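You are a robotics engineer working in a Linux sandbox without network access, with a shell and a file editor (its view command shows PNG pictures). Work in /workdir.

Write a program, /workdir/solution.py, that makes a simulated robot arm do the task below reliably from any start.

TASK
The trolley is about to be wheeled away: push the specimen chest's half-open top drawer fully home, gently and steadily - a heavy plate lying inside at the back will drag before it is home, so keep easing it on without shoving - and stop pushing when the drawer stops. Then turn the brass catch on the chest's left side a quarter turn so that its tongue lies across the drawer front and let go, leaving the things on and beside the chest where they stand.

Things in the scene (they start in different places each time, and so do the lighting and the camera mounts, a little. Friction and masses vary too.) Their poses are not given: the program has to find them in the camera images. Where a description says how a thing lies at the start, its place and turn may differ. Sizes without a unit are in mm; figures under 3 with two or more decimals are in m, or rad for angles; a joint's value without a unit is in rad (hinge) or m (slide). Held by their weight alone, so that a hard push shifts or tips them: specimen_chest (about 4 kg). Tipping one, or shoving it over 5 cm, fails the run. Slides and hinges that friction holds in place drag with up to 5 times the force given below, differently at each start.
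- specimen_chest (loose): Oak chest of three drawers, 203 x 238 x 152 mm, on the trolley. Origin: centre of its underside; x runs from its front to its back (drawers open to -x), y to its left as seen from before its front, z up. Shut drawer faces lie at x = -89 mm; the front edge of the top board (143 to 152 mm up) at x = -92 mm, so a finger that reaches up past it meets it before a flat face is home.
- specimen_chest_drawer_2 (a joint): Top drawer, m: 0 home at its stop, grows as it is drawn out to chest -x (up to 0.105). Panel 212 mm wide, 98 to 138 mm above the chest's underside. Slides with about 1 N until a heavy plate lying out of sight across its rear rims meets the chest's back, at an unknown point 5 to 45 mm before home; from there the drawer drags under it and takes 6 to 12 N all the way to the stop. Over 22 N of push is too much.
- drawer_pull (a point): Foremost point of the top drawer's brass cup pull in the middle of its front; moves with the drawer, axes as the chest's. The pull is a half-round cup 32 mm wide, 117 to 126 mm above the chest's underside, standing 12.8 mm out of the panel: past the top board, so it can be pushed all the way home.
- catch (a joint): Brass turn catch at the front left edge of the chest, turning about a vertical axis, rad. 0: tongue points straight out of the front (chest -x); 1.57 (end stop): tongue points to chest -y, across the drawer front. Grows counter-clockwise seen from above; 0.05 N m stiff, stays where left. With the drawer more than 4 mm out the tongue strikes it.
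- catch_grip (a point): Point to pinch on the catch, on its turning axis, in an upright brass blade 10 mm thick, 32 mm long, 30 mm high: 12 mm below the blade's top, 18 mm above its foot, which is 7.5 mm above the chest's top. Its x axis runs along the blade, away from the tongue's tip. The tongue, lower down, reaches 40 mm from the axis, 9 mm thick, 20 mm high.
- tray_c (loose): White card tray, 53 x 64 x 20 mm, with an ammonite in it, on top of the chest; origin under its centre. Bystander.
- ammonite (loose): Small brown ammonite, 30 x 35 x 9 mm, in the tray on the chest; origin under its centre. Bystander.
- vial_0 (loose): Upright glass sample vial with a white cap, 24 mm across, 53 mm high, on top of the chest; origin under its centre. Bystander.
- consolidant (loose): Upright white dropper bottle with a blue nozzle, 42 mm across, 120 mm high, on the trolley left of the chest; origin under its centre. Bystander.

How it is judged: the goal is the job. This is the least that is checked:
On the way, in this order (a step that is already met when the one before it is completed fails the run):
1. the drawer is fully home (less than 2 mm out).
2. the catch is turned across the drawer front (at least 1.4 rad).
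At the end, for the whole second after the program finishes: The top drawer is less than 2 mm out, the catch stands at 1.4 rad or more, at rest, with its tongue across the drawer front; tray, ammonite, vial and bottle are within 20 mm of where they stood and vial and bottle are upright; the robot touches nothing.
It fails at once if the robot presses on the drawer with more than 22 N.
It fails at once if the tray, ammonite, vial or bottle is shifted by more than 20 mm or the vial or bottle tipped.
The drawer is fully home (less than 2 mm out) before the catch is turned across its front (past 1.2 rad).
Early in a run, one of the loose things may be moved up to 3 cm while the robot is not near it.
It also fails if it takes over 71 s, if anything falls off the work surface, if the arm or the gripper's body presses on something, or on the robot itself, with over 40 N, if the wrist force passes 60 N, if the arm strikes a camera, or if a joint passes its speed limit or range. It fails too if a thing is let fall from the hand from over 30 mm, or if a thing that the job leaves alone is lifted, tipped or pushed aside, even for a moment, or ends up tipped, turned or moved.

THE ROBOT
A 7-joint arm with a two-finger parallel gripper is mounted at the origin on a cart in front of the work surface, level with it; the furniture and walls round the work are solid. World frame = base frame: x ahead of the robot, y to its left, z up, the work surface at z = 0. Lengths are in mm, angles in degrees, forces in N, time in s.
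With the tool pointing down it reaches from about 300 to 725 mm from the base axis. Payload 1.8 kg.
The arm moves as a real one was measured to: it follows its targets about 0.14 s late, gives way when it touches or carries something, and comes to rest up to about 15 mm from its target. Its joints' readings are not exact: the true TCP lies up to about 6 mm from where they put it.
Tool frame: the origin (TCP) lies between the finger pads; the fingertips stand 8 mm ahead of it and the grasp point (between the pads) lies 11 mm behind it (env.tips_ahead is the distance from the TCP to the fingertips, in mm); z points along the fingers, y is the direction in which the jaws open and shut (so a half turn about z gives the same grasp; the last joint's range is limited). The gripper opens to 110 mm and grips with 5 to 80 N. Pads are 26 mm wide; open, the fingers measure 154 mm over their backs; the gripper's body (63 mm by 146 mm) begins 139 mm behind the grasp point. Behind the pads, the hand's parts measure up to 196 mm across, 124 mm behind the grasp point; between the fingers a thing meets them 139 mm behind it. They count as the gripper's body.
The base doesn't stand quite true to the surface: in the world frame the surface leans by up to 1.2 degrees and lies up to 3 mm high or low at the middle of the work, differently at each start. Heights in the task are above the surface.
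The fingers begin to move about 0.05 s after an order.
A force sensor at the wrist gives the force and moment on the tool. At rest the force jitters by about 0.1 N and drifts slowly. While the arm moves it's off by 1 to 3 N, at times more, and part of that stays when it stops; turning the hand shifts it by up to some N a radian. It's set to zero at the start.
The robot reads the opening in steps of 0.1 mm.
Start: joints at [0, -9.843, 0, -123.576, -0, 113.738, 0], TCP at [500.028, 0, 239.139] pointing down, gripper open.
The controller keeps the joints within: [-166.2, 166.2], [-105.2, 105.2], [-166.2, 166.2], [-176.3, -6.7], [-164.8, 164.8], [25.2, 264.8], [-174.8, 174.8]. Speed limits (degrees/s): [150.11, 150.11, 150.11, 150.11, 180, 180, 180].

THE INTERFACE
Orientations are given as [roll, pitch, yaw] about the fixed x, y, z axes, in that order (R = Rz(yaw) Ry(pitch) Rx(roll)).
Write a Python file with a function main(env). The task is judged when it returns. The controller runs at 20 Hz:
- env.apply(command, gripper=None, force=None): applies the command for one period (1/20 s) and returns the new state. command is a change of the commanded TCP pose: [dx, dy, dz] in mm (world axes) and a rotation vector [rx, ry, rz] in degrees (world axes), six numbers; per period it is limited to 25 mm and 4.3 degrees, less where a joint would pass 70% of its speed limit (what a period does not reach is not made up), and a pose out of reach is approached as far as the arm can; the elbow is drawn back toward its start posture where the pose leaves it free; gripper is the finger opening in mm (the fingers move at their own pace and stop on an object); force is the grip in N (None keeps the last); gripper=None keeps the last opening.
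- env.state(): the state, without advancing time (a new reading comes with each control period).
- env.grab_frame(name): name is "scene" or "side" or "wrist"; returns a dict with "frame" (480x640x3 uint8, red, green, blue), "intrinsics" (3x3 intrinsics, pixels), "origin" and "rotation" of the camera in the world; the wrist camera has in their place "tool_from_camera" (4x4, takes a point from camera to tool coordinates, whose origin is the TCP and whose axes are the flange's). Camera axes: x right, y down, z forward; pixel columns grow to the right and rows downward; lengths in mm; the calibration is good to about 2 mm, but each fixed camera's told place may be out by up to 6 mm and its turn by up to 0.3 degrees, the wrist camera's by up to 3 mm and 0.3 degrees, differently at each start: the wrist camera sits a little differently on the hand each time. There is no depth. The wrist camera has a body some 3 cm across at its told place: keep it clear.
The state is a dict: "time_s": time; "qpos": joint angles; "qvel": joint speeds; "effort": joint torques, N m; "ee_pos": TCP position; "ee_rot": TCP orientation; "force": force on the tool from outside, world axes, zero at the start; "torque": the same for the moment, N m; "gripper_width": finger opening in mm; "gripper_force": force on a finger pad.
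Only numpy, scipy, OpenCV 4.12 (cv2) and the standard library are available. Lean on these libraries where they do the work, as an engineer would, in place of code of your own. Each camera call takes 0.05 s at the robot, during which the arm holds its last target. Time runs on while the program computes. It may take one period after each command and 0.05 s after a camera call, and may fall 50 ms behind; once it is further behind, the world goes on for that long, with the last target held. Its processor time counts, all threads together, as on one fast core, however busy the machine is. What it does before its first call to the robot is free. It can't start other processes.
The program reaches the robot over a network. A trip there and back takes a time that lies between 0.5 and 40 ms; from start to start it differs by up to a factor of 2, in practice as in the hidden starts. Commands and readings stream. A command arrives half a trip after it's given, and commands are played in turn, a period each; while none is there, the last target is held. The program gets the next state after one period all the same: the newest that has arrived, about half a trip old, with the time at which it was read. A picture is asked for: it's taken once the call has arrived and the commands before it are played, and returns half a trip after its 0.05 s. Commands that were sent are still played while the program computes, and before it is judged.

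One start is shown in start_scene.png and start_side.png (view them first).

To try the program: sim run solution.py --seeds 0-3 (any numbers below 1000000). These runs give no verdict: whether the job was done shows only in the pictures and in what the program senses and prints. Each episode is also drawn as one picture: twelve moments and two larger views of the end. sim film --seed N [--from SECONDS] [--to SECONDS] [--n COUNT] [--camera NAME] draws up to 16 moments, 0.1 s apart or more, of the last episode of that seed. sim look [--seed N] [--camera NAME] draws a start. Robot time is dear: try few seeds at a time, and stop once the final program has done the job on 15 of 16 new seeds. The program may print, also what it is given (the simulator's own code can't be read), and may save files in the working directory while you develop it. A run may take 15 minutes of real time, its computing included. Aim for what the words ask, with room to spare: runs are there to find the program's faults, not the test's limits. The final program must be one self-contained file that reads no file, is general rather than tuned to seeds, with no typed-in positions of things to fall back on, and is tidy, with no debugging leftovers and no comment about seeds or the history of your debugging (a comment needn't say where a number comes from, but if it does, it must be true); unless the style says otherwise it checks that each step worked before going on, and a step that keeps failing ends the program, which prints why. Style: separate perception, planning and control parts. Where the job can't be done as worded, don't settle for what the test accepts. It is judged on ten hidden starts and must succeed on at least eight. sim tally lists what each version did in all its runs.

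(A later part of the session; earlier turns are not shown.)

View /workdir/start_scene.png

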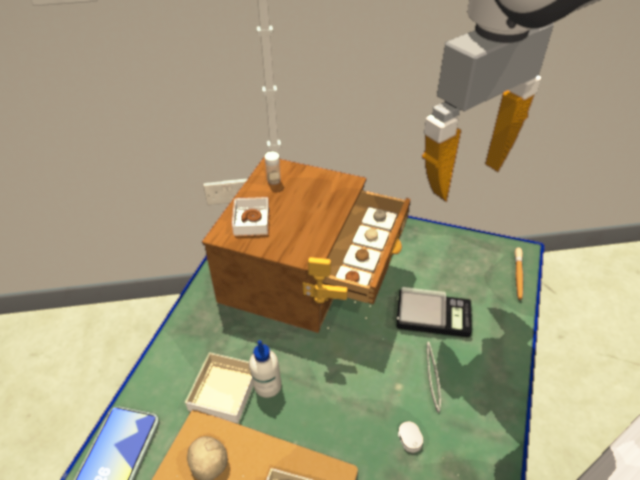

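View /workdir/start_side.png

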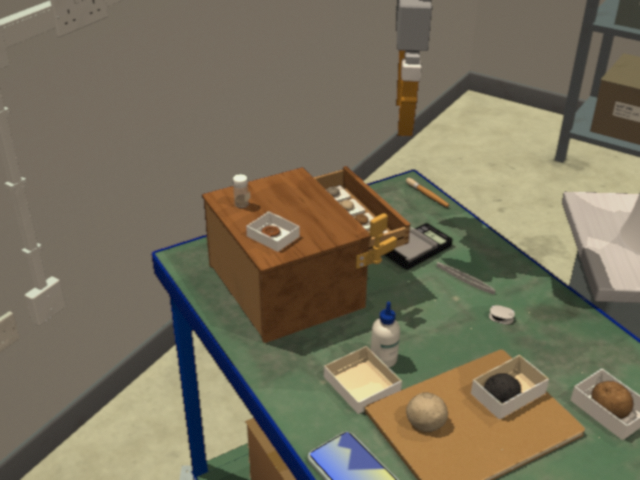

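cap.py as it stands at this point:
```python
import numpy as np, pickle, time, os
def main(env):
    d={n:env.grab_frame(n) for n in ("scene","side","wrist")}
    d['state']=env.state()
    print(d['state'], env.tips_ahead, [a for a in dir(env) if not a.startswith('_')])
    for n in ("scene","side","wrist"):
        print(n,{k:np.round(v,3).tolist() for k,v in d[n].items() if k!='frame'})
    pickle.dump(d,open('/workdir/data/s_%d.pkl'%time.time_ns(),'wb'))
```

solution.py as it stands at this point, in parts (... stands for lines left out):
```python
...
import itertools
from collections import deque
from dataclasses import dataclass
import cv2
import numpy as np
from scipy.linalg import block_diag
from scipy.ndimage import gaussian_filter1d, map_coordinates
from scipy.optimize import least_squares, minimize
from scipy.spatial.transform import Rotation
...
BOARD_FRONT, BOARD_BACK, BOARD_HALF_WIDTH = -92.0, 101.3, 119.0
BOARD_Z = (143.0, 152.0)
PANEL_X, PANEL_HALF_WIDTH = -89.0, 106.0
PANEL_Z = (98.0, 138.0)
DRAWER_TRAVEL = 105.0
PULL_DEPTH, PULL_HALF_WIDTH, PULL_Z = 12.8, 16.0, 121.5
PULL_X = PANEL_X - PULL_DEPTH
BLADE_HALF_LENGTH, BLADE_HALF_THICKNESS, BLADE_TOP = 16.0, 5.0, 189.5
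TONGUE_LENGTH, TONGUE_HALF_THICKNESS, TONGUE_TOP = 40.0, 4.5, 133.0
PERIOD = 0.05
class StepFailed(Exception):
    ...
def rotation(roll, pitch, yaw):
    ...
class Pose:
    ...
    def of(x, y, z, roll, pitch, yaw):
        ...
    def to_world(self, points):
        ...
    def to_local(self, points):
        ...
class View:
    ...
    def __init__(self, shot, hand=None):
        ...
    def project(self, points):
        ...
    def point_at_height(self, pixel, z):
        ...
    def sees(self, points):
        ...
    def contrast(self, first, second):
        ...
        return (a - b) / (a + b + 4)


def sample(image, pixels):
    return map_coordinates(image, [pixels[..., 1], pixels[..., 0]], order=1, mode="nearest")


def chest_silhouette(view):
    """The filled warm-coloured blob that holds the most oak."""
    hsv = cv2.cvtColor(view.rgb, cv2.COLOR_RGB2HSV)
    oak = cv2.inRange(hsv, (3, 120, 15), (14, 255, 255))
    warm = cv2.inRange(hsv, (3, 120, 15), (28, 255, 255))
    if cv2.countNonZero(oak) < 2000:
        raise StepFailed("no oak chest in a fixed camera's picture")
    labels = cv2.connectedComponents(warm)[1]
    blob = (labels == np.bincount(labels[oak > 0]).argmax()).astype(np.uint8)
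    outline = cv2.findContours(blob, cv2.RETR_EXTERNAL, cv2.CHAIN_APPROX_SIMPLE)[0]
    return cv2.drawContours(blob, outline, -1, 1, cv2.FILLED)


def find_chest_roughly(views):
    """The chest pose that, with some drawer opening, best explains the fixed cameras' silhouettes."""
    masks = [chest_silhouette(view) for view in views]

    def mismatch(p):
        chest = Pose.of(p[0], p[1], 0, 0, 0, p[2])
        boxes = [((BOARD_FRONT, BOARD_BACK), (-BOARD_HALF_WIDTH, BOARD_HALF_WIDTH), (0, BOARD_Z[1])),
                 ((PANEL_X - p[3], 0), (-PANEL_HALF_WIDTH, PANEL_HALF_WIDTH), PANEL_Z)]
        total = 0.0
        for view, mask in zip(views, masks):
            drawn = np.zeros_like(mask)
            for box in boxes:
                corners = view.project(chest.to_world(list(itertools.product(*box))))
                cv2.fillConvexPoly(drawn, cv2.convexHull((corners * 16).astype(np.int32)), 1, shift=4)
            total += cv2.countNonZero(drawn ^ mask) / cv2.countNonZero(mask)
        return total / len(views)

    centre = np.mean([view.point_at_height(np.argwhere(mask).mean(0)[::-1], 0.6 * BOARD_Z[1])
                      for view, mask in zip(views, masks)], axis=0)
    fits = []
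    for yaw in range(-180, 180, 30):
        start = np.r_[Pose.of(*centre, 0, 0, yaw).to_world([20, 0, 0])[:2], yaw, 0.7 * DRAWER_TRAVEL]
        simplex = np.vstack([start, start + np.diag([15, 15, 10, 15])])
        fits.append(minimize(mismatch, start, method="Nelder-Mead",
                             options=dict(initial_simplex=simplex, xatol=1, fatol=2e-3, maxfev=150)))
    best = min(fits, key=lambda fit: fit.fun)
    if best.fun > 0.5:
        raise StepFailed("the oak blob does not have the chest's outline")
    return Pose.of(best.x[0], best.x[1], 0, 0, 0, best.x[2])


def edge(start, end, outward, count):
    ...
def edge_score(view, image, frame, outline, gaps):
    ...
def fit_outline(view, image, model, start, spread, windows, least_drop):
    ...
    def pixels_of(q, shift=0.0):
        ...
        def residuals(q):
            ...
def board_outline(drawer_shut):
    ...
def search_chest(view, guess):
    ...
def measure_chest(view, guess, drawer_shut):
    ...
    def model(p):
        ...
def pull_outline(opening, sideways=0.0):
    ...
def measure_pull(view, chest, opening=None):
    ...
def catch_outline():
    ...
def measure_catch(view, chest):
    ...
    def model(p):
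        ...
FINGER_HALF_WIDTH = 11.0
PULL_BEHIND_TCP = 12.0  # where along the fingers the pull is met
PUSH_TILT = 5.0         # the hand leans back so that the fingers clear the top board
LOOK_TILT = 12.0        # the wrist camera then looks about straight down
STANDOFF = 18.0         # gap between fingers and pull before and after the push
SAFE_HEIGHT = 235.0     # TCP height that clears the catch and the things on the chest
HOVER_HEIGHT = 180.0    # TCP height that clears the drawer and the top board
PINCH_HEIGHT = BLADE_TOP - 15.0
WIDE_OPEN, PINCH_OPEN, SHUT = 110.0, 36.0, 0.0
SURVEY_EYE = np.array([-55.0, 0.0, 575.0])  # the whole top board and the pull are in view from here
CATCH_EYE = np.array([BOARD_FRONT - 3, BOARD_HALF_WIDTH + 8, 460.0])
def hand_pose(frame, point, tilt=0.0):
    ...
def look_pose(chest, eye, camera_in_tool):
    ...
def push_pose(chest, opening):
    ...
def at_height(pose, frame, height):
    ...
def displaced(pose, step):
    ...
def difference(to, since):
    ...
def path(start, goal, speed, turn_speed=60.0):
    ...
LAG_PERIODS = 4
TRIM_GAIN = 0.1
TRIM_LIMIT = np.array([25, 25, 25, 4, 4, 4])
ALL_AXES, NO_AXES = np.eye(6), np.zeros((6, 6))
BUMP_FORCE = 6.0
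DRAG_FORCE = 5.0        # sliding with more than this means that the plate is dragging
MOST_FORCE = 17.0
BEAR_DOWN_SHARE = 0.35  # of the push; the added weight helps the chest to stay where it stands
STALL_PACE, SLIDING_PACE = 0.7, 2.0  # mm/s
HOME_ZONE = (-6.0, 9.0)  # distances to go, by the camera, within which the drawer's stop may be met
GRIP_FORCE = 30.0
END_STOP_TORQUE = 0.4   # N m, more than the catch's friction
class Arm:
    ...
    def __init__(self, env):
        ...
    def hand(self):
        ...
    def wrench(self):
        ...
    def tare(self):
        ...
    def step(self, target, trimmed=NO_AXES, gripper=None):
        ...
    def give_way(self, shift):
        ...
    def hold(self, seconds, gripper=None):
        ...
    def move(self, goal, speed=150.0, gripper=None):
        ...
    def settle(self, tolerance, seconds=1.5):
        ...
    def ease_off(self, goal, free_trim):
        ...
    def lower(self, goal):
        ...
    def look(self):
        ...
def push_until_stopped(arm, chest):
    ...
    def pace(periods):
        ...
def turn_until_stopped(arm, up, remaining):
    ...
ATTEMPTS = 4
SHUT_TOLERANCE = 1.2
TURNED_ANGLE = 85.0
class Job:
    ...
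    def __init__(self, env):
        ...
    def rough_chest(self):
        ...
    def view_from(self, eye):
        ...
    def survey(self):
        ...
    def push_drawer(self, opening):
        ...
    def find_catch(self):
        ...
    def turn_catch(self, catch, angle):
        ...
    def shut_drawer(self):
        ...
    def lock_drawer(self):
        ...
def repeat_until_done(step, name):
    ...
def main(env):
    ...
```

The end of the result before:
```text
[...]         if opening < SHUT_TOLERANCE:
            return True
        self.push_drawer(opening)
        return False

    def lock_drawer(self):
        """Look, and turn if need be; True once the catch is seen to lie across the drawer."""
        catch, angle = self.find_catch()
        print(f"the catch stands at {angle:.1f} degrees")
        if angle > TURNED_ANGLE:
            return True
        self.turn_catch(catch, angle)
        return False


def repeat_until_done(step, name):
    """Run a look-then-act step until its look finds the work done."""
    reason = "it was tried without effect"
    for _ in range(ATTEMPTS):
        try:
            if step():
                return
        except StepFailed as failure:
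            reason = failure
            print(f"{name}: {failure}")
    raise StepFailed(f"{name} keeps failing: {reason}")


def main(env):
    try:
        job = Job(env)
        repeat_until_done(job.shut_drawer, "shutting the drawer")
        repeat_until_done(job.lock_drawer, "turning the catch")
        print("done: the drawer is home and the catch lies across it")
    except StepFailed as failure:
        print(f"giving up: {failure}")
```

```bash
cd /workdir; sim run solution.py --seeds 100-107 | grep -v "printed\|drawn"
```

```text
seed 100: ran (41.92 s, 0.45 s of it while the program computed)
  peaks (forces smoothed over 0.04 s; joint_speed as a share of its limit): {'wrist_N': 12.38, 'joint_speed': 0.39}
    the chest stands at (662.8, 161.7) mm, its drawer 73.8 mm out
    the push ended at 11.8 N
    the chest stands at (662.8, 161.5) mm, its drawer 0.4 mm out
    the catch stands at 13.1 degrees
    the turn ended at 0.41 N m
    the catch stands at 90.1 degrees
    done: the drawer is home and the catch lies across it
seed 101: ran (44.01 s, 0.43 s of it while the program computed)
  peaks (forces smoothed over 0.04 s; joint_speed as a share of its limit): {'wrist_N': 12.13, 'joint_speed': 0.39}
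    the chest stands at (649.9, 142.2) mm, its drawer 77.6 mm out
    the push ended at 11.6 N
    the chest stands at (650.0, 142.2) mm, its drawer 0.1 mm out
    the catch stands at 9.6 degrees
    the turn ended at 0.41 N m
    the catch stands at 90.3 degrees
    done: the drawer is home and the catch lies across it
seed 102: ran (43.68 s, 0.46 s of it while the program computed)
  peaks (forces smoothed over 0.04 s; joint_speed as a share of its limit): {'wrist_N': 14.05, 'joint_speed': 0.35}
    the chest stands at (637.5, 221.9) mm, its drawer 73.6 mm out
    the push ended at 13.4 N
    the chest stands at (637.4, 222.1) mm, its drawer 0.3 mm out
    the catch stands at 14.0 degrees
    the turn ended at 0.42 N m
    the catch stands at 90.1 degrees
    done: the drawer is home and the catch lies across it
seed 103: ran (44.88 s, 0.46 s of it while the program computed)
  peaks (forces smoothed over 0.04 s; joint_speed as a share of its limit): {'wrist_N': 10.64, 'joint_speed': 0.39}
    the chest stands at (637.9, 213.7) mm, its drawer 69.8 mm out
    the push ended at 9.5 N
    the chest stands at (638.0, 213.6) mm, its drawer 0.1 mm out
    the catch stands at 2.4 degrees
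    the turn ended at 0.40 N m
    the catch stands at 90.2 degrees
    done: the drawer is home and the catch lies across it
seed 104: ran (44.14 s, 0.47 s of it while the program computed)
  peaks (forces smoothed over 0.04 s; joint_speed as a share of its limit): {'wrist_N': 11.8, 'joint_speed': 0.4}
    the chest stands at (664.9, 119.9) mm, its drawer 79.4 mm out
    the push ended at 10.9 N
    the chest stands at (664.5, 120.1) mm, its drawer 0.4 mm out
    the catch stands at 2.9 degrees
    the turn ended at 0.43 N m
    the catch stands at 90.2 degrees
    done: the drawer is home and the catch lies across it
seed 105: ran (41.04 s, 0.47 s of it while the program computed)
  peaks (forces smoothed over 0.04 s; joint_speed as a share of its limit): {'wrist_N': 10.43, 'joint_speed': 0.43}
    the chest stands at (655.5, 223.4) mm, its drawer 83.7 mm out
    the push ended at 10.1 N
    the chest stands at (655.4, 223.4) mm, its drawer 0.2 mm out
    the catch stands at 10.5 degrees
    the turn ended at 0.42 N m
    the catch stands at 89.9 degrees
    done: the drawer is home and the catch lies across it
seed 106: ran (41.99 s, 0.47 s of it while the program computed)
  peaks (forces smoothed over 0.04 s; joint_speed as a share of its limit): {'wrist_N': 12.83, 'joint_speed': 0.41}
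    the chest stands at (646.9, 239.5) mm, its drawer 76.9 mm out
    the push ended at 12.1 N
    the chest stands at (646.9, 239.6) mm, its drawer 0.4 mm out
    the catch stands at 3.5 degrees
    the turn ended at 0.42 N m
    the catch stands at 89.8 degrees
    done: the drawer is home and the catch lies across it
seed 107: ran (40.56 s, 0.49 s of it while the program computed)
  peaks (forces smoothed over 0.04 s; joint_speed as a share of its limit): {'wrist_N': 12.78, 'joint_speed': 0.39}
    the chest stands at (663.4, 123.9) mm, its drawer 72.4 mm out
    the push ended at 12.0 N
    the chest stands at (663.2, 123.7) mm, its drawer 0.3 mm out
    the catch stands at 12.9 degrees
    the turn ended at 0.41 N m
    the catch stands at 90.2 degrees
    done: the drawer is home and the catch lies across it
8 run
```

```bash
cd /workdir; sim run solution.py --seeds 108-115 | grep -v "printed"; sim tally; sim film --seed 115 --from 10 --to 38 --n 16 --camera scene
```

```text
seed 108: ran (42.91 s, 0.48 s of it while the program computed)
  peaks (forces smoothed over 0.04 s; joint_speed as a share of its limit): {'wrist_N': 13.01, 'joint_speed': 0.41}
    the chest stands at (645.6, 237.7) mm, its drawer 67.1 mm out
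    the push ended at 12.2 N
    the chest stands at (645.6, 237.7) mm, its drawer 0.2 mm out
    the catch stands at 9.2 degrees
    the turn ended at 0.43 N m
    the catch stands at 90.1 degrees
    done: the drawer is home and the catch lies across it
seed 109: ran (43.4 s, 0.48 s of it while the program computed)
  peaks (forces smoothed over 0.04 s; joint_speed as a share of its limit): {'wrist_N': 11.75, 'joint_speed': 0.41}
    the chest stands at (695.7, 117.2) mm, its drawer 88.4 mm out
    the push ended at 11.2 N
    the chest stands at (695.7, 117.4) mm, its drawer 0.5 mm out
    the catch stands at 0.2 degrees
    the turn ended at 0.42 N m
    the catch stands at 90.2 degrees
    done: the drawer is home and the catch lies across it
seed 110: ran (41.93 s, 0.51 s of it while the program computed)
  peaks (forces smoothed over 0.04 s; joint_speed as a share of its limit): {'wrist_N': 13.74, 'joint_speed': 0.37}
    the chest stands at (663.1, 191.4) mm, its drawer 77.8 mm out
    the push ended at 12.8 N
    the chest stands at (663.1, 191.2) mm, its drawer 0.2 mm out
    the catch stands at 13.8 degrees
    the turn ended at 0.42 N m
    the catch stands at 90.2 degrees
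    done: the drawer is home and the catch lies across it
seed 111: ran (43.55 s, 0.47 s of it while the program computed)
  peaks (forces smoothed over 0.04 s; joint_speed as a share of its limit): {'wrist_N': 10.29, 'joint_speed': 0.41}
    the chest stands at (643.8, 208.8) mm, its drawer 86.8 mm out
    the push ended at 9.6 N
    the chest stands at (644.0, 208.7) mm, its drawer 0.3 mm out
    the catch stands at 3.5 degrees
    the turn ended at 0.43 N m
    the catch stands at 89.8 degrees
    done: the drawer is home and the catch lies across it
seed 112: ran (42.88 s, 0.46 s of it while the program computed)
  peaks (forces smoothed over 0.04 s; joint_speed as a share of its limit): {'wrist_N': 10.87, 'joint_speed': 0.43}
    the chest stands at (665.0, 223.1) mm, its drawer 67.7 mm out
    the push ended at 10.0 N
    the chest stands at (665.3, 223.3) mm, its drawer -0.0 mm out
    the catch stands at 6.8 degrees
    the turn ended at 0.42 N m
    the catch stands at 90.5 degrees
    done: the drawer is home and the catch lies across it
seed 113: ran (1.41 s)
  peaks (forces smoothed over 0.04 s; joint_speed as a share of its limit): {'wrist_N': 0.02, 'joint_speed': 0.0}
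    giving up: no oak chest in a fixed camera's picture
seed 114: ran (41.58 s, 0.46 s of it while the program computed)
  peaks (forces smoothed over 0.04 s; joint_speed as a share of its limit): {'wrist_N': 10.35, 'joint_speed': 0.43}
    the chest stands at (685.0, 176.8) mm, its drawer 75.1 mm out
    the push ended at 10.0 N
    the chest stands at (685.1, 176.8) mm, its drawer 0.1 mm out
    the catch stands at 0.8 degrees
    the turn ended at 0.42 N m
    the catch stands at 90.1 degrees
    done: the drawer is home and the catch lies across it
seed 115: ran (42.8 s, 0.47 s of it while the program computed)
  peaks (forces smoothed over 0.04 s; joint_speed as a share of its limit): {'wrist_N': 10.65, 'joint_speed': 0.41}
    the chest stands at (645.9, 216.5) mm, its drawer 88.7 mm out
    the push ended at 10.3 N
    the chest stands at (645.6, 216.6) mm, its drawer 0.2 mm out
    the catch stands at 8.0 degrees
    the turn ended at 0.41 N m
    the catch stands at 90.1 degrees
    done: the drawer is home and the catch lies across it
seed 108 drawn, picture: /workdir/pics/film_38_108.png
seed 109 drawn, picture: /workdir/pics/film_38_109.png
seed 110 drawn, picture: /workdir/pics/film_38_110.png
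seed 111 drawn, picture: /workdir/pics/film_38_111.png
seed 112 drawn, picture: /workdir/pics/film_38_112.png
seed 114 drawn, picture: /workdir/pics/film_38_114.png
seed 115 drawn, picture: /workdir/pics/film_38_115.png
8 run
version 1, cap.py: 4 runs, on seeds 0-3; peak wrist force 0 N, highest fall 0 mm, largest shift of a thing to be left alone 0 mm
version 2, ex.py: 2 runs, on seeds 0-1; peak wrist force 2 N, highest fall 0 mm, largest shift of a thing to be left alone 0 mm
version 3, dev.py: 2 runs, on seeds 0-1; peak wrist force 14 N, highest fall 0 mm, largest shift of a thing to be left alone 70 mm
version 4, dev.py: 4 runs, on seeds 1-4; peak wrist force 12 N, highest fall 0 mm, largest shift of a thing to be left alone 54 mm
version 5, dev.py: 4 runs, on seeds 1,5-7; peak wrist force 15 N, highest fall 0 mm, largest shift of a thing to be left alone 55 mm
version 6, dev.py: 4 runs, on seeds 1,5,8-9; peak wrist force 15 N, highest fall 0 mm, largest shift of a thing to be left alone 55 mm
version 7, f1.py: 1 runs, on seeds 10; peak wrist force 12 N, highest fall 0 mm, largest shift of a thing to be left alone 51 mm
version 8, f2.py: 1 runs, on seeds 11; peak wrist force 11 N, highest fall 0 mm, largest shift of a thing to be left alone 51 mm
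version 9, solution.py as it stands: 16 runs, on seeds 100-115; peak wrist force 14 N, highest fall 0 mm, largest shift of a thing to be left alone 56 mm
picture: /workdir/pics/part_0_115.png
```

```bash
cd /workdir; rm data/s_*.bak 2>/dev/null; sim run cap.py --seeds 113 >/dev/null; cat > t4.py <<'E'
import pickle,glob
from solution import *
np.set_printoptions(precision=1,suppress=True)
f=sorted(glob.glob('data/s_*.pkl'))[-1];d=pickle.load(open(f,'rb'))
top=np.hstack([d[n]['frame'][...,::-1] for n in ('scene','side','wrist')])
# plate travel from the logs, and before/after pictures
for k in ('149_579','127_574','111_581','127_597'):
    L=pickle.load(open('data/r_%s.pkl'%k,'rb'))
    W=[View(f,Pose.of(*s['ee_pos'],*s['ee_rot'])) for n,f,s in L['fr'] if n=='wrist']
    c=find_chest_roughly([View(f) for n,f,s in L['fr'][:2]]);c=measure_chest(W[1],search_chest(W[1],c),False);o=measure_pull(W[1],c)[0]
    x=c.to_local([s['ee_pos'] for _,s in L['st']])[:,0];F=-(np.array([s['force'] for _,s in L['st']])@c.axes)[:,0]
    print(k,'drawer travel until plate meets the back %.1f'%(o-(x[F>6].max()-x[F>6][0])))
def rect(v):
    xs,ys=np.meshgrid(np.arange(140,-196,-.7),np.arange(300,-148,-.7),indexing='ij')
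    return cv2.remap(v.rgb,v.project(c.to_world(np.dstack([xs,ys,xs*0+152]))).astype(np.float32),None,cv2.INTER_LINEAR)[:480,:640,::-1]
a,b=rect(W[1]),rect(W[3])
cv2.imwrite('m.png',np.vstack([top,np.hstack([a,b,cv2.absdiff(a,b)])]))
E
python3 t4.py
```

View /workdir/m.png

View /workdir/pics/film_38_115.png

```text
149_579 drawer travel until plate meets the back 53.8
127_574 drawer travel until plate meets the back 54.1
111_581 drawer travel until plate meets the back 55.2
127_597 drawer travel until plate meets the back 50.9
```

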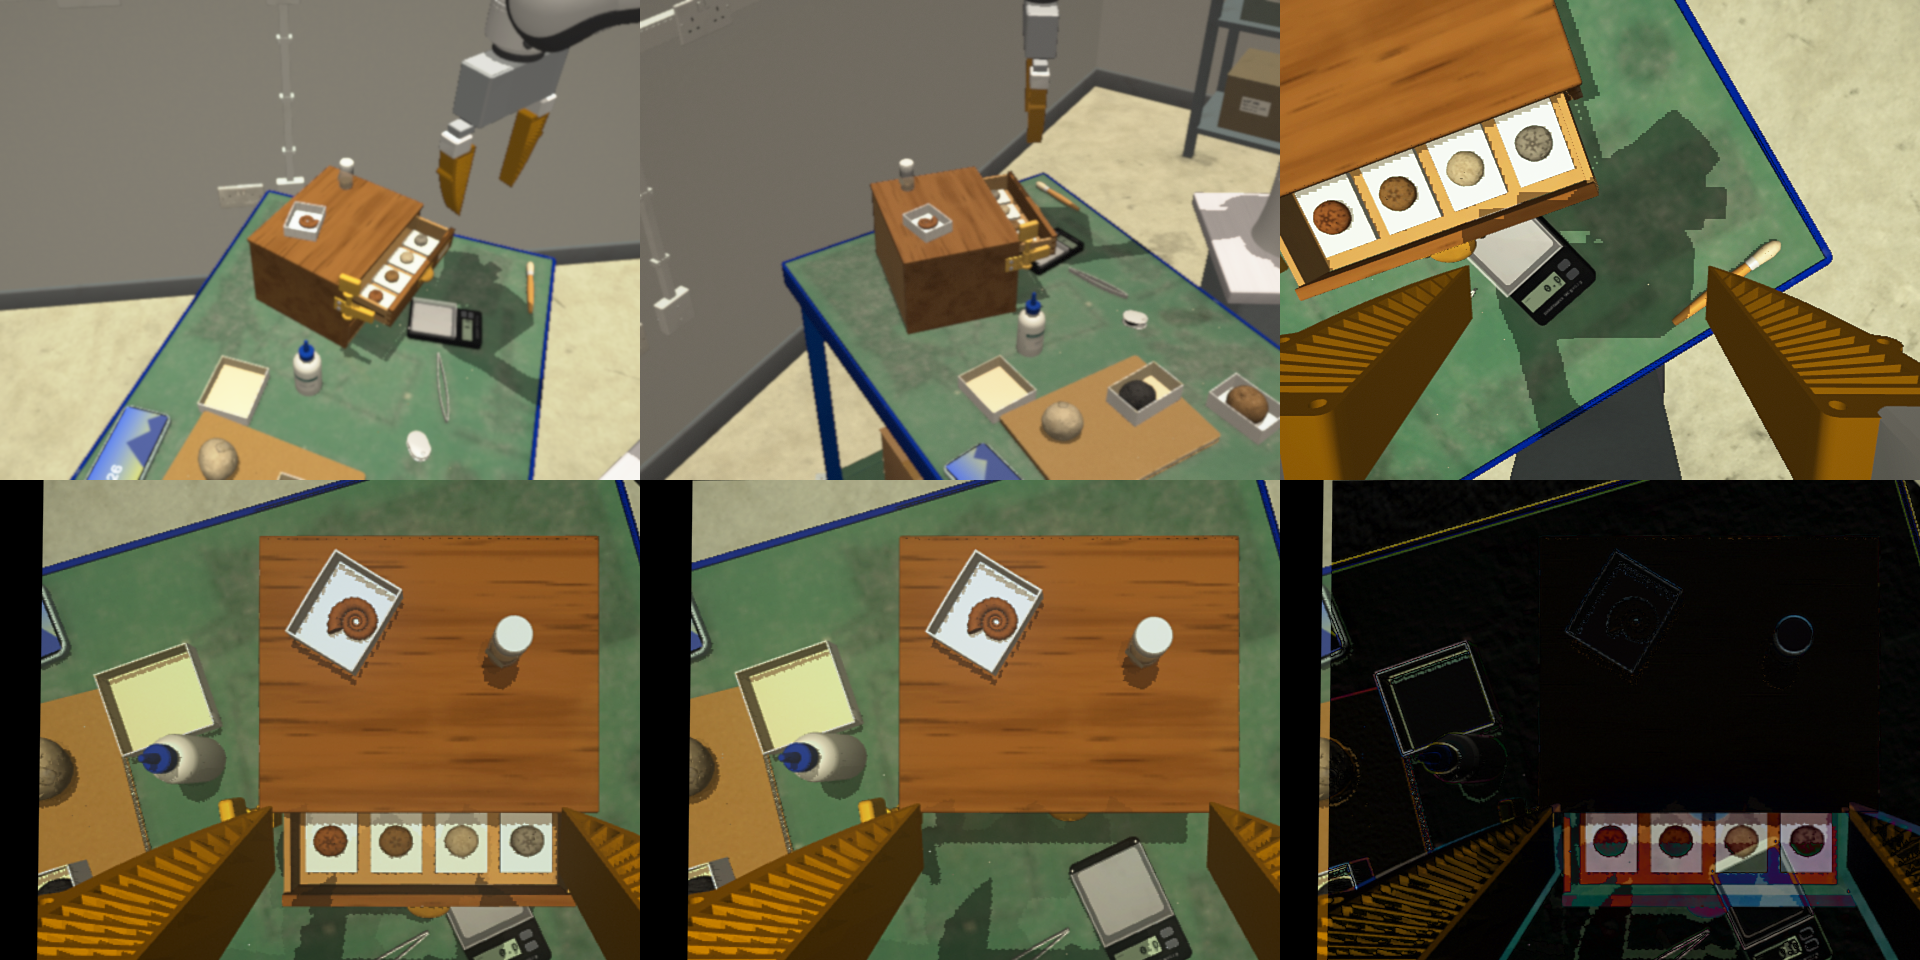

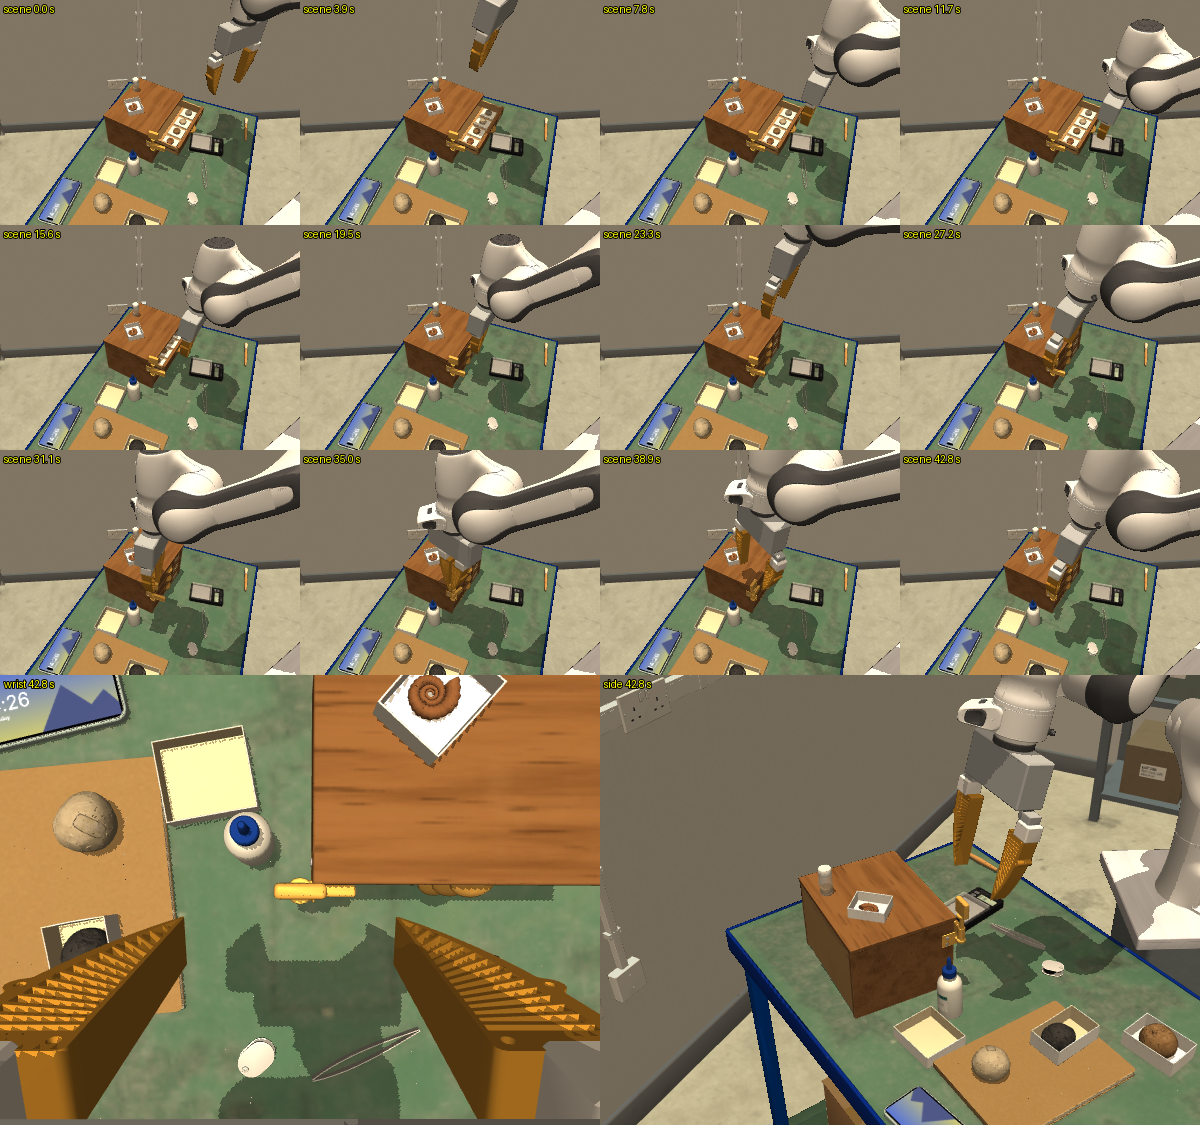

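```bash
cd /workdir; cat > t5.py <<'E'
import pickle,glob
from solution import *
S=[]
for f in sorted(glob.glob('data/s_*.pkl'))[-1:]:
    d=pickle.load(open(f,'rb'));S.append((f[-8:],[d['scene'],d['side']]))
for f in sorted(glob.glob('data/r_*.pkl')):
    L=pickle.load(open(f,'rb'));S.append((f[7:-4],[x[1] for x in L['fr'][:2]]))
pickle.dump(S,open('fixed.pkl','wb'))
for k,fs in S:
    print(k,end=' ')
    for f in fs:
        hsv=cv2.cvtColor(f['frame'],cv2.COLOR_RGB2HSV);m=cv2.inRange(hsv,(3,70,15),(14,255,255))
        n,l,st,_=cv2.connectedComponentsWithStats(m);m=cv2.erode((l==1+st[1:,4].argmax()).astype('u1'),np.ones((5,5)))>0
        print('| oak',m.sum(),np.percentile(hsv[m][:,0],[2,50,98]),np.percentile(hsv[m][:,1],[2,50,98]),'wall',hsv[100,100],'floor',hsv[330,20] if f is fs[0] else hsv[170,470],end=' ')
    print()
E
python3 t5.py
```

```text
4475.pkl | oak 1 [14. 14. 14.] [175. 175. 175.] wall [ 21  32 129] floor [ 25  61 213] | oak 4959 [13. 14. 14.] [162. 167. 172.] wall [ 17  36 113] floor [ 23  66 216] 
110_567 | oak 2 [14. 14. 14.] [168.04 169.   169.96] wall [ 21  37 137] floor [ 21  74 227] | oak 9232 [13. 14. 14.] [157. 166. 172.] wall [ 19  47 115] floor [ 18  81 209] 
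111_581 | oak 7568 [14. 14. 14.] [164. 186. 191.] wall [ 18  68 169] floor [ 29  63 218] | oak 12838 [13. 13. 14.] [161. 171. 176.] wall [ 18  69 133] floor [ 27  68 209] 
113_549 | oak 366 [14. 14. 14.] [173. 184. 188.] wall [ 20  47 163] floor [ 19  83 224] | oak 11431 [13. 14. 14.] [160. 166. 172.] wall [ 19  47 137] floor [ 18  81 212] 
120_551 | oak 633 [14. 14. 14.] [158. 162. 167.] wall [ 22  40 161] floor [ 21  76 228] | oak 8835 [13. 14. 14.] [157. 165. 170.] wall [ 19  43 129] floor [ 19  80 192] 
127_574 | oak 2338 [13. 14. 14.] [169. 173. 193.] wall [ 19  56 136] floor [ 27  49 230] | oak 14454 [12. 13. 14.] [163. 175. 182.] wall [ 17  67 103] floor [ 24  63 209] 
127_597 | oak 758 [14. 14. 14.] [168. 174. 186.] wall [ 19  42 153] floor [ 26  54 234] | oak 9904 [13. 14. 14.] [149. 163. 167.] wall [ 17  48 123] floor [ 26  62 225] 
141_585 | oak 1205 [14. 14. 14.] [147. 180. 184.] wall [ 19  49 147] floor [ 25  46 217] | oak 7615 [13. 14. 14.] [161. 169. 174.] wall [ 19  51 106] floor [ 24  58 177] 
149_579 | oak 10 [13.18 14.   14.  ] [179.18 182.   185.  ] wall [ 20  64 163] floor [ 22  93 238] | oak 13255 [13. 13. 14.] [164. 172. 178.] wall [ 17  62 135] floor [ 19  93 225] 
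149_585 | oak 7134 [14. 14. 14.] [159. 173. 178.] wall [ 18  39 162] floor [ 21  45 216] | oak 13290 [13. 14. 14.] [161. 168. 176.] wall [ 16  38 115] floor [ 21  49 184] 
99_554 | oak 28 [14. 14. 14.] [171.54 176.   177.46] wall [ 20  44 138] floor [ 27  56 236] | oak 8831 [13. 14. 14.] [152. 164. 169.] wall [ 20  39 117] floor [ 26  61 226]
```

```bash
cd /workdir; python3 - <<'E'
s=open('solution.py').read()
a=s.index("def chest_silhouette");b=s.index("def find_chest_roughly")
s=s[:a]+'''def chest_silhouette(view):
    """The filled outline of the reddest of the large, strongly warm-coloured blobs."""
    hsv = cv2.cvtColor(view.rgb, cv2.COLOR_RGB2HSV)
    warm = cv2.inRange(hsv, (2, 125, 15), (30, 255, 255))
    outlines = cv2.findContours(warm, cv2.RETR_EXTERNAL, cv2.CHAIN_APPROX_SIMPLE)[0]
    filled = cv2.drawContours(np.zeros_like(warm), outlines, -1, 1, cv2.FILLED)
    parted = cv2.morphologyEx(filled, cv2.MORPH_OPEN, cv2.getStructuringElement(cv2.MORPH_ELLIPSE, (15, 15)))
    count, labels, stats, _ = cv2.connectedComponentsWithStats(parted)
    large = [label for label in range(1, count) if stats[label, cv2.CC_STAT_AREA] > 0.025 * warm.size]
    if not large:
        raise StepFailed("nothing like the oak chest is in a fixed camera's picture")
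    reddest = min(large, key=lambda label: hsv[(labels == label) & (warm > 0), 0].mean())
    return (labels == reddest).astype(np.uint8)


'''+s[b:]
open('solution.py','w').write(s)
E
cat > t6.py <<'E'
import pickle,glob
from solution import *
rng=np.random.default_rng(1)
def cast(f,g,gam):
    f=dict(f);f['frame']=np.clip(255*(f['frame']/255*g)**gam,0,255).astype('u1');return f
def rc(): return rng.uniform(.9,1.1,3)*rng.uniform(.7,1.15),rng.uniform(.9,1.1)
for k,fs in pickle.load(open('fixed.pkl','rb')):
    V=[View(f) for f in fs];c=find_chest_roughly(V);bad=0;e=[]
    for i in range(15):
        try:
            d=difference(find_chest_roughly([View(cast(f,*rc())) for f in fs]),c);e.append([np.linalg.norm(d[:3]),abs(d[5])])
        except StepFailed: bad+=1
    e=np.array(e)
    print(k,c.origin.round(),[int(chest_silhouette(v).sum()) for v in V],'fail',bad,'off',int(((e[:,0]>25)|(e[:,1]>10)).sum()),np.median(e,0).round(1),end=' ')
    if k[0].isdigit() and '_' in k and k not in('120_551',):
        L=pickle.load(open('data/r_%s.pkl'%k,'rb'));W=[(f,Pose.of(*s['ee_pos'],*s['ee_rot'])) for n,f,s in L['fr'] if n=='wrist'];R=[];bad=[]
        for i in range(12):
            g=rc() if i else (1,1);w=[View(cast(f,*g),h) for f,h in W]
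            try:
                m=measure_chest(w[1],search_chest(w[1],c),False);o=measure_pull(w[1],m)[0];h=measure_pull(w[2],m,o)[0]
                m2=measure_chest(w[3],search_chest(w[3],m),False);o2=measure_pull(w[3],m2)[0]
                m3=measure_chest(w[4],m2,True);a=measure_catch(w[4],m3)[1];a2=measure_catch(w[5],measure_chest(w[5],m3,True))[1]
                R.append([o,h,o2,a,a2])
            except StepFailed as x: bad.append(str(x))
        print('wrist',np.round(R[0],1),np.abs(np.array(R)-R[0]).max(0).round(1),bad,end='')
    print()
E
python3 t6.py
```

```text
4475.pkl [650. 139.   0.] [22565, 21589] fail 0 off 0 [0.4 0.1] 
110_567 [683. 164.   0.] [22817, 23445] fail 0 off 0 [1.4 0.3] wrist [65.4 65.1  0.4  6.4 89.9] [0.  0.  0.  0.1 0.1] []
111_581 [654. 200.   0.] [24078, 24693] fail 0 off 0 [1.7 0.4] wrist [88.4 88.4  0.3  5.9 90.1] [0.  0.  0.  0.1 0.2] []
113_549 [678. 237.   0.] [26386, 26371] fail 0 off 2 [1.6 0.1] wrist [87.6 88.   0.2  0.8 90.5] [0.  0.  0.  0.1 0.2] []
120_551 [672. 190.   0.] [24317, 24459] fail 0 off 4 [2.9 1.7] 
127_574 [695. 146.   0.] [22575, 21820] fail 0 off 0 [1.3 0.2] wrist [79.5 79.8  0.   3.2 90.2] [0.1 0.  0.  0.1 0.1] []
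127_597 [630. 181.   0.] [23148, 23116] fail 0 off 1 [1.8 0.7] wrist [72.5 73.1  0.2 10.1 89.9] [0.  0.  0.  0.1 0.1] []
141_585 [672. 158.   0.] [22585, 21776] fail 0 off 1 [1.1 0.2] wrist [87.6 87.6  0.3 11.8 89.8] [0.1 0.  0.  0.1 0.1] []
149_579 [671. 117.   0.] [23616, 20519] fail 0 off 0 [0.5 0.1] wrist [84.  84.1  0.2  8.1 90.2] [0.  0.  0.  0.1 0.3] []
149_585 [665. 147.   0.] [22012, 21966] fail 0 off 1 [0.5 0.2] wrist [81.  80.8  0.2  1.4 89.9] [0.  0.  0.  0.1 0.1] []
99_554 [667. 166.   0.] [23973, 24767] fail 0 off 3 [0.8 0.3] wrist [73.7 73.4  0.2  7.3 90.1] [0.  0.  0.  0.1 0.1] []
```

```bash
cd /workdir; python3 - <<'E'
s=open('solution.py').read()
s=s.replace('''    hsv = cv2.cvtColor(view.rgb, cv2.COLOR_RGB2HSV)
    warm = cv2.inRange(hsv, (2, 125, 15), (30, 255, 255))
''','''    light = np.median(view.rgb[::4, ::4].reshape(-1, 3), axis=0)
    balanced = (view.rgb * (light.min() / light)).astype(np.uint8)
    hsv = cv2.cvtColor(balanced, cv2.COLOR_RGB2HSV)
    warm = cv2.inRange(hsv, (2, 100, 12), (30, 255, 255))
''')
open('solution.py','w').write(s)
E
python3 t6.py | cut -c1-90; python3 - <<'E'
import pickle
from solution import *
out=[]
for k,fs in pickle.load(open('fixed.pkl','rb'))[:8]:
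    for f in fs:
        im=f['frame'][...,::-1].copy();cv2.drawContours(im,cv2.findContours(chest_silhouette(View(f)),0,1)[0],-1,(255,0,255),1);out.append(im[120:400,140:520])
cv2.imwrite('m.png',np.vstack([np.hstack(out[i:i+4]) for i in range(0,16,4)]))
E
```

View /workdir/m.png

```text
4475.pkl [651. 139.   0.] [22675, 21653] fail 0 off 0 [0.6 0.1] 
110_567 [682. 163.   0.] [22827, 23349] fail 0 off 0 [1.5 0.2] wrist [65.4 65.   0.4  6.4 
111_581 [654. 201.   0.] [23730, 22796] fail 0 off 0 [1.7 0.6] wrist [88.4 88.4  0.3  5.9 
113_549 [677. 235.   0.] [26323, 26326] fail 0 off 0 [2.  1.4] wrist [87.5 88.   0.2  0.9 
120_551 [673. 189.   0.] [24300, 24380] fail 0 off 0 [0.8 0.3] 
127_574 [693. 147.   0.] [22284, 21539] fail 0 off 0 [1.1 0.3] wrist [79.5 79.8  0.1  3.2 
127_597 [630. 180.   0.] [23140, 22990] fail 0 off 0 [0.7 0.2] wrist [72.5 73.1  0.3 10.1 
141_585 [672. 156.   0.] [22428, 21524] fail 0 off 0 [0.7 0.3] wrist [87.7 87.6  0.3 11.8 
149_579 [671. 115.   0.] [23207, 20271] fail 0 off 0 [1.2 0.4] wrist [83.9 84.1  0.2  8.1 
149_585 [665. 146.   0.] [22021, 22011] fail 0 off 0 [0.3 0.1] wrist [80.9 80.8  0.2  1.4 
99_554 [666. 166.   0.] [23952, 24756] fail 0 off 0 [0.4 0.1] wrist [73.7 73.4  0.2  7.2 9
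```

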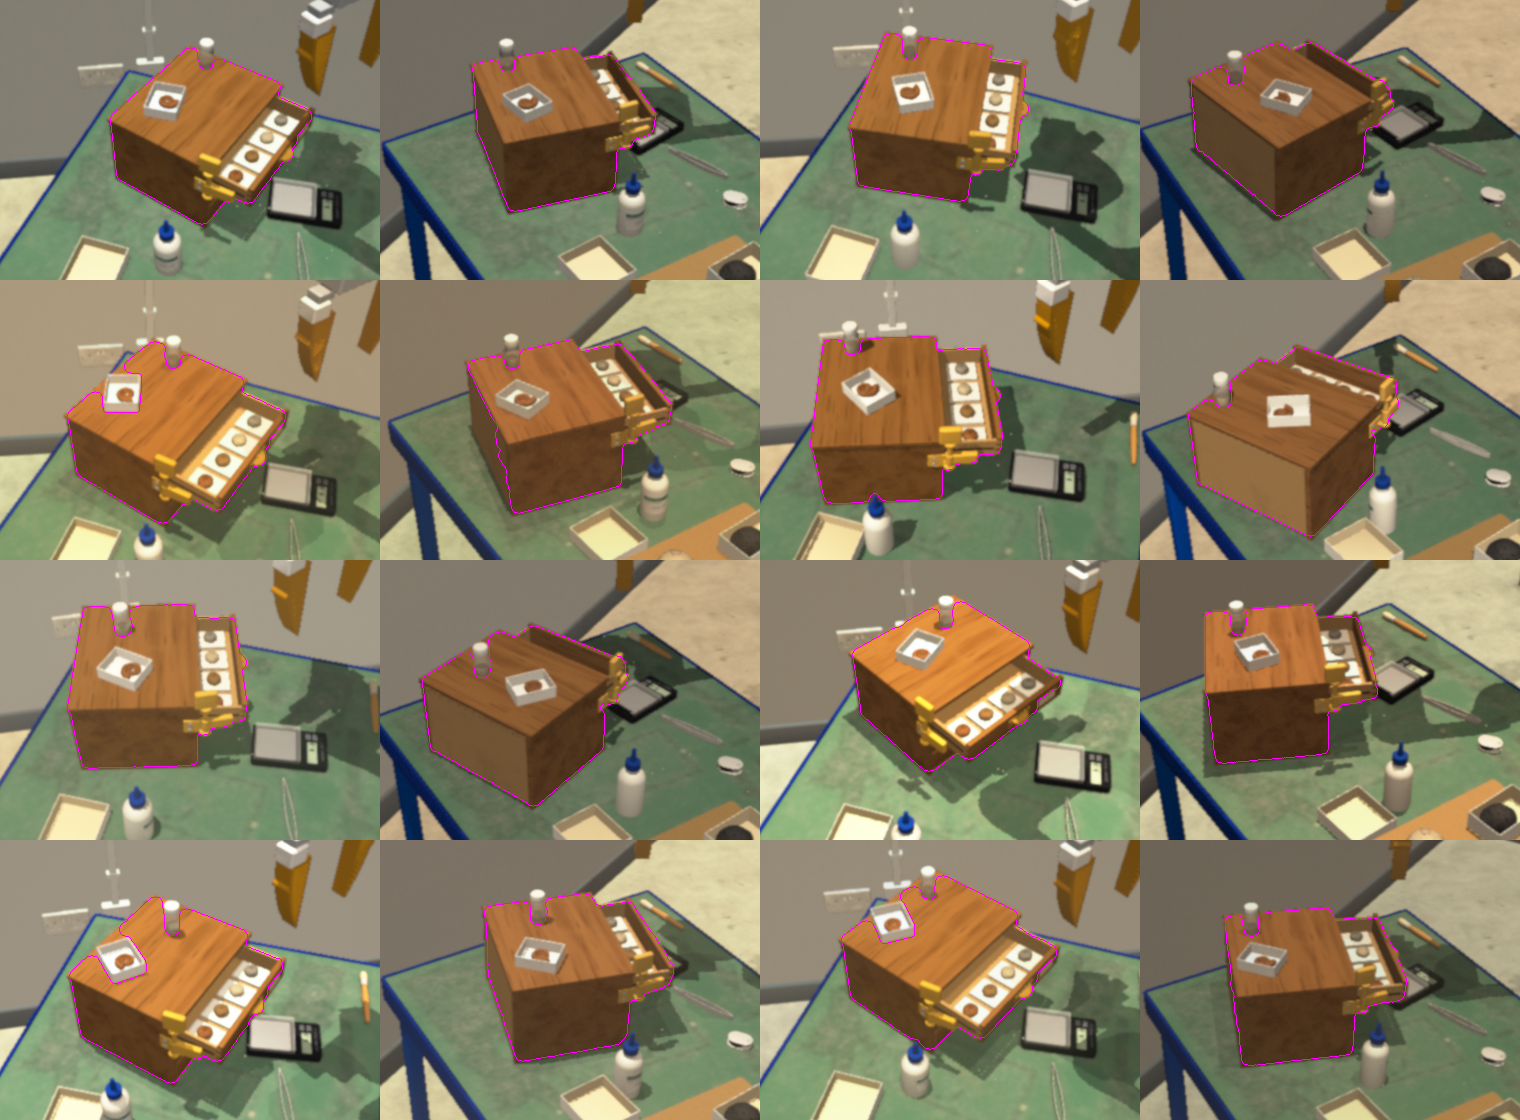

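```bash
cd /workdir; sed -i 's/(2, 100, 12)/(2, 88, 12)/' solution.py; python3 t6.py | cut -c1-70; sim run solution.py --seeds 113,200-207 | grep -v "printed\|drawn\|turn ended"
```

```text
4475.pkl [652. 140.   0.] [22777, 21765] fail 0 off 0 [0.2 0.1] 
110_567 [683. 165.   0.] [22948, 23575] fail 0 off 0 [0.9 0.2] wrist [
111_581 [656. 202.   0.] [23891, 24436] fail 0 off 0 [1.8 0.3] wrist [
113_549 [678. 238.   0.] [26447, 26533] fail 0 off 0 [1.3 0.3] wrist [
120_551 [674. 190.   0.] [24500, 24586] fail 0 off 0 [0.5 0.1] 
127_574 [694. 148.   0.] [22576, 21686] fail 0 off 0 [1.7 0.6] wrist [
127_597 [630. 182.   0.] [23304, 23250] fail 0 off 0 [0.7 0.3] wrist [
141_585 [673. 157.   0.] [22651, 21812] fail 0 off 0 [0.6 0.2] wrist [
149_579 [670. 117.   0.] [23490, 20445] fail 0 off 0 [0.5 0.4] wrist [
149_585 [665. 147.   0.] [22199, 22151] fail 0 off 0 [0.4 0.1] wrist [
99_554 [666. 167.   0.] [24103, 24984] fail 0 off 0 [0.3 0.1] wrist [7
seed 113: ran (43.03 s, 0.46 s of it while the program computed)
  peaks (forces smoothed over 0.04 s; joint_speed as a share of its limit): {'wrist_N': 12.46, 'joint_speed': 0.4}
    the chest stands at (650.5, 148.1) mm, its drawer 69.6 mm out
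    the push ended at 11.7 N
    the chest stands at (650.4, 148.0) mm, its drawer 0.2 mm out
    the catch stands at 7.4 degrees
    the catch stands at 90.1 degrees
    done: the drawer is home and the catch lies across it
seed 200: ran (43.7 s, 0.47 s of it while the program computed)
  peaks (forces smoothed over 0.04 s; joint_speed as a share of its limit): {'wrist_N': 9.59, 'joint_speed': 0.35}
    the chest stands at (614.2, 175.8) mm, its drawer 65.9 mm out
    the push ended at 9.4 N
    the chest stands at (614.5, 175.6) mm, its drawer 0.2 mm out
    the catch stands at 10.5 degrees
    the catch stands at 90.1 degrees
    done: the drawer is home and the catch lies across it
seed 201: ran (43.62 s, 0.45 s of it while the program computed)
  peaks (forces smoothed over 0.04 s; joint_speed as a share of its limit): {'wrist_N': 13.44, 'joint_speed': 0.36}
    the chest stands at (639.2, 169.8) mm, its drawer 85.0 mm out
    the push ended at 12.7 N
    the chest stands at (639.3, 170.0) mm, its drawer 0.2 mm out
    the catch stands at 13.3 degrees
    the catch stands at 90.3 degrees
    done: the drawer is home and the catch lies across it
seed 202: ran (43.94 s, 0.47 s of it while the program computed)
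  peaks (forces smoothed over 0.04 s; joint_speed as a share of its limit): {'wrist_N': 11.74, 'joint_speed': 0.4}
    the chest stands at (675.6, 191.3) mm, its drawer 68.2 mm out
    the push ended at 11.0 N
    the chest stands at (675.5, 191.3) mm, its drawer -0.0 mm out
    the catch stands at 4.0 degrees
    the catch stands at 89.9 degrees
    done: the drawer is home and the catch lies across it
seed 203: ran (44.32 s, 0.44 s of it while the program computed)
  peaks (forces smoothed over 0.04 s; joint_speed as a share of its limit): {'wrist_N': 12.86, 'joint_speed': 0.39}
    the chest stands at (685.0, 221.6) mm, its drawer 83.8 mm out
    the push ended at 12.3 N
    the chest stands at (684.6, 221.4) mm, its drawer -0.0 mm out
    the catch stands at 3.5 degrees
    the catch stands at 90.3 degrees
    done: the drawer is home and the catch lies across it
seed 204: ran (43.3 s, 0.43 s of it while the program computed)
  peaks (forces smoothed over 0.04 s; joint_speed as a share of its limit): {'wrist_N': 13.8, 'joint_speed': 0.41}
    the chest stands at (697.1, 123.1) mm, its drawer 78.1 mm out
    the push ended at 12.8 N
    the chest stands at (697.1, 123.1) mm, its drawer 0.7 mm out
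    the catch stands at 5.9 degrees
    the catch stands at 90.0 degrees
    done: the drawer is home and the catch lies across it
seed 205: ran (49.1 s, 0.82 s of it while the program computed)
  peaks (forces smoothed over 0.04 s; joint_speed as a share of its limit): {'wrist_N': 14.26, 'joint_speed': 0.4}
    the chest stands at (700.8, 166.1) mm, its drawer 69.8 mm out
    the push ended at 13.4 N
    the chest stands at (701.1, 166.3) mm, its drawer 0.2 mm out
    the catch stands at 6.7 degrees
    the catch stands at 89.7 degrees
    done: the drawer is home and the catch lies across it
seed 206: ran (43.53 s, 0.46 s of it while the program computed)
  peaks (forces smoothed over 0.04 s; joint_speed as a share of its limit): {'wrist_N': 11.45, 'joint_speed': 0.38}
    the chest stands at (664.3, 202.4) mm, its drawer 65.8 mm out
    the push ended at 10.7 N
    the chest stands at (664.4, 202.8) mm, its drawer 0.1 mm out
    the catch stands at 5.5 degrees
    the catch stands at 90.0 degrees
    done: the drawer is home and the catch lies across it
seed 207: ran (41.13 s, 0.47 s of it while the program computed)
  peaks (forces smoothed over 0.04 s; joint_speed as a share of its limit): {'wrist_N': 10.16, 'joint_speed': 0.42}
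    the chest stands at (651.7, 185.9) mm, its drawer 73.7 mm out
    the push ended at 9.6 N
    the chest stands at (651.4, 185.8) mm, its drawer 0.2 mm out
    the catch stands at 13.1 degrees
    the catch stands at 90.1 degrees
    done: the drawer is home and the catch lies across it
9 run
```

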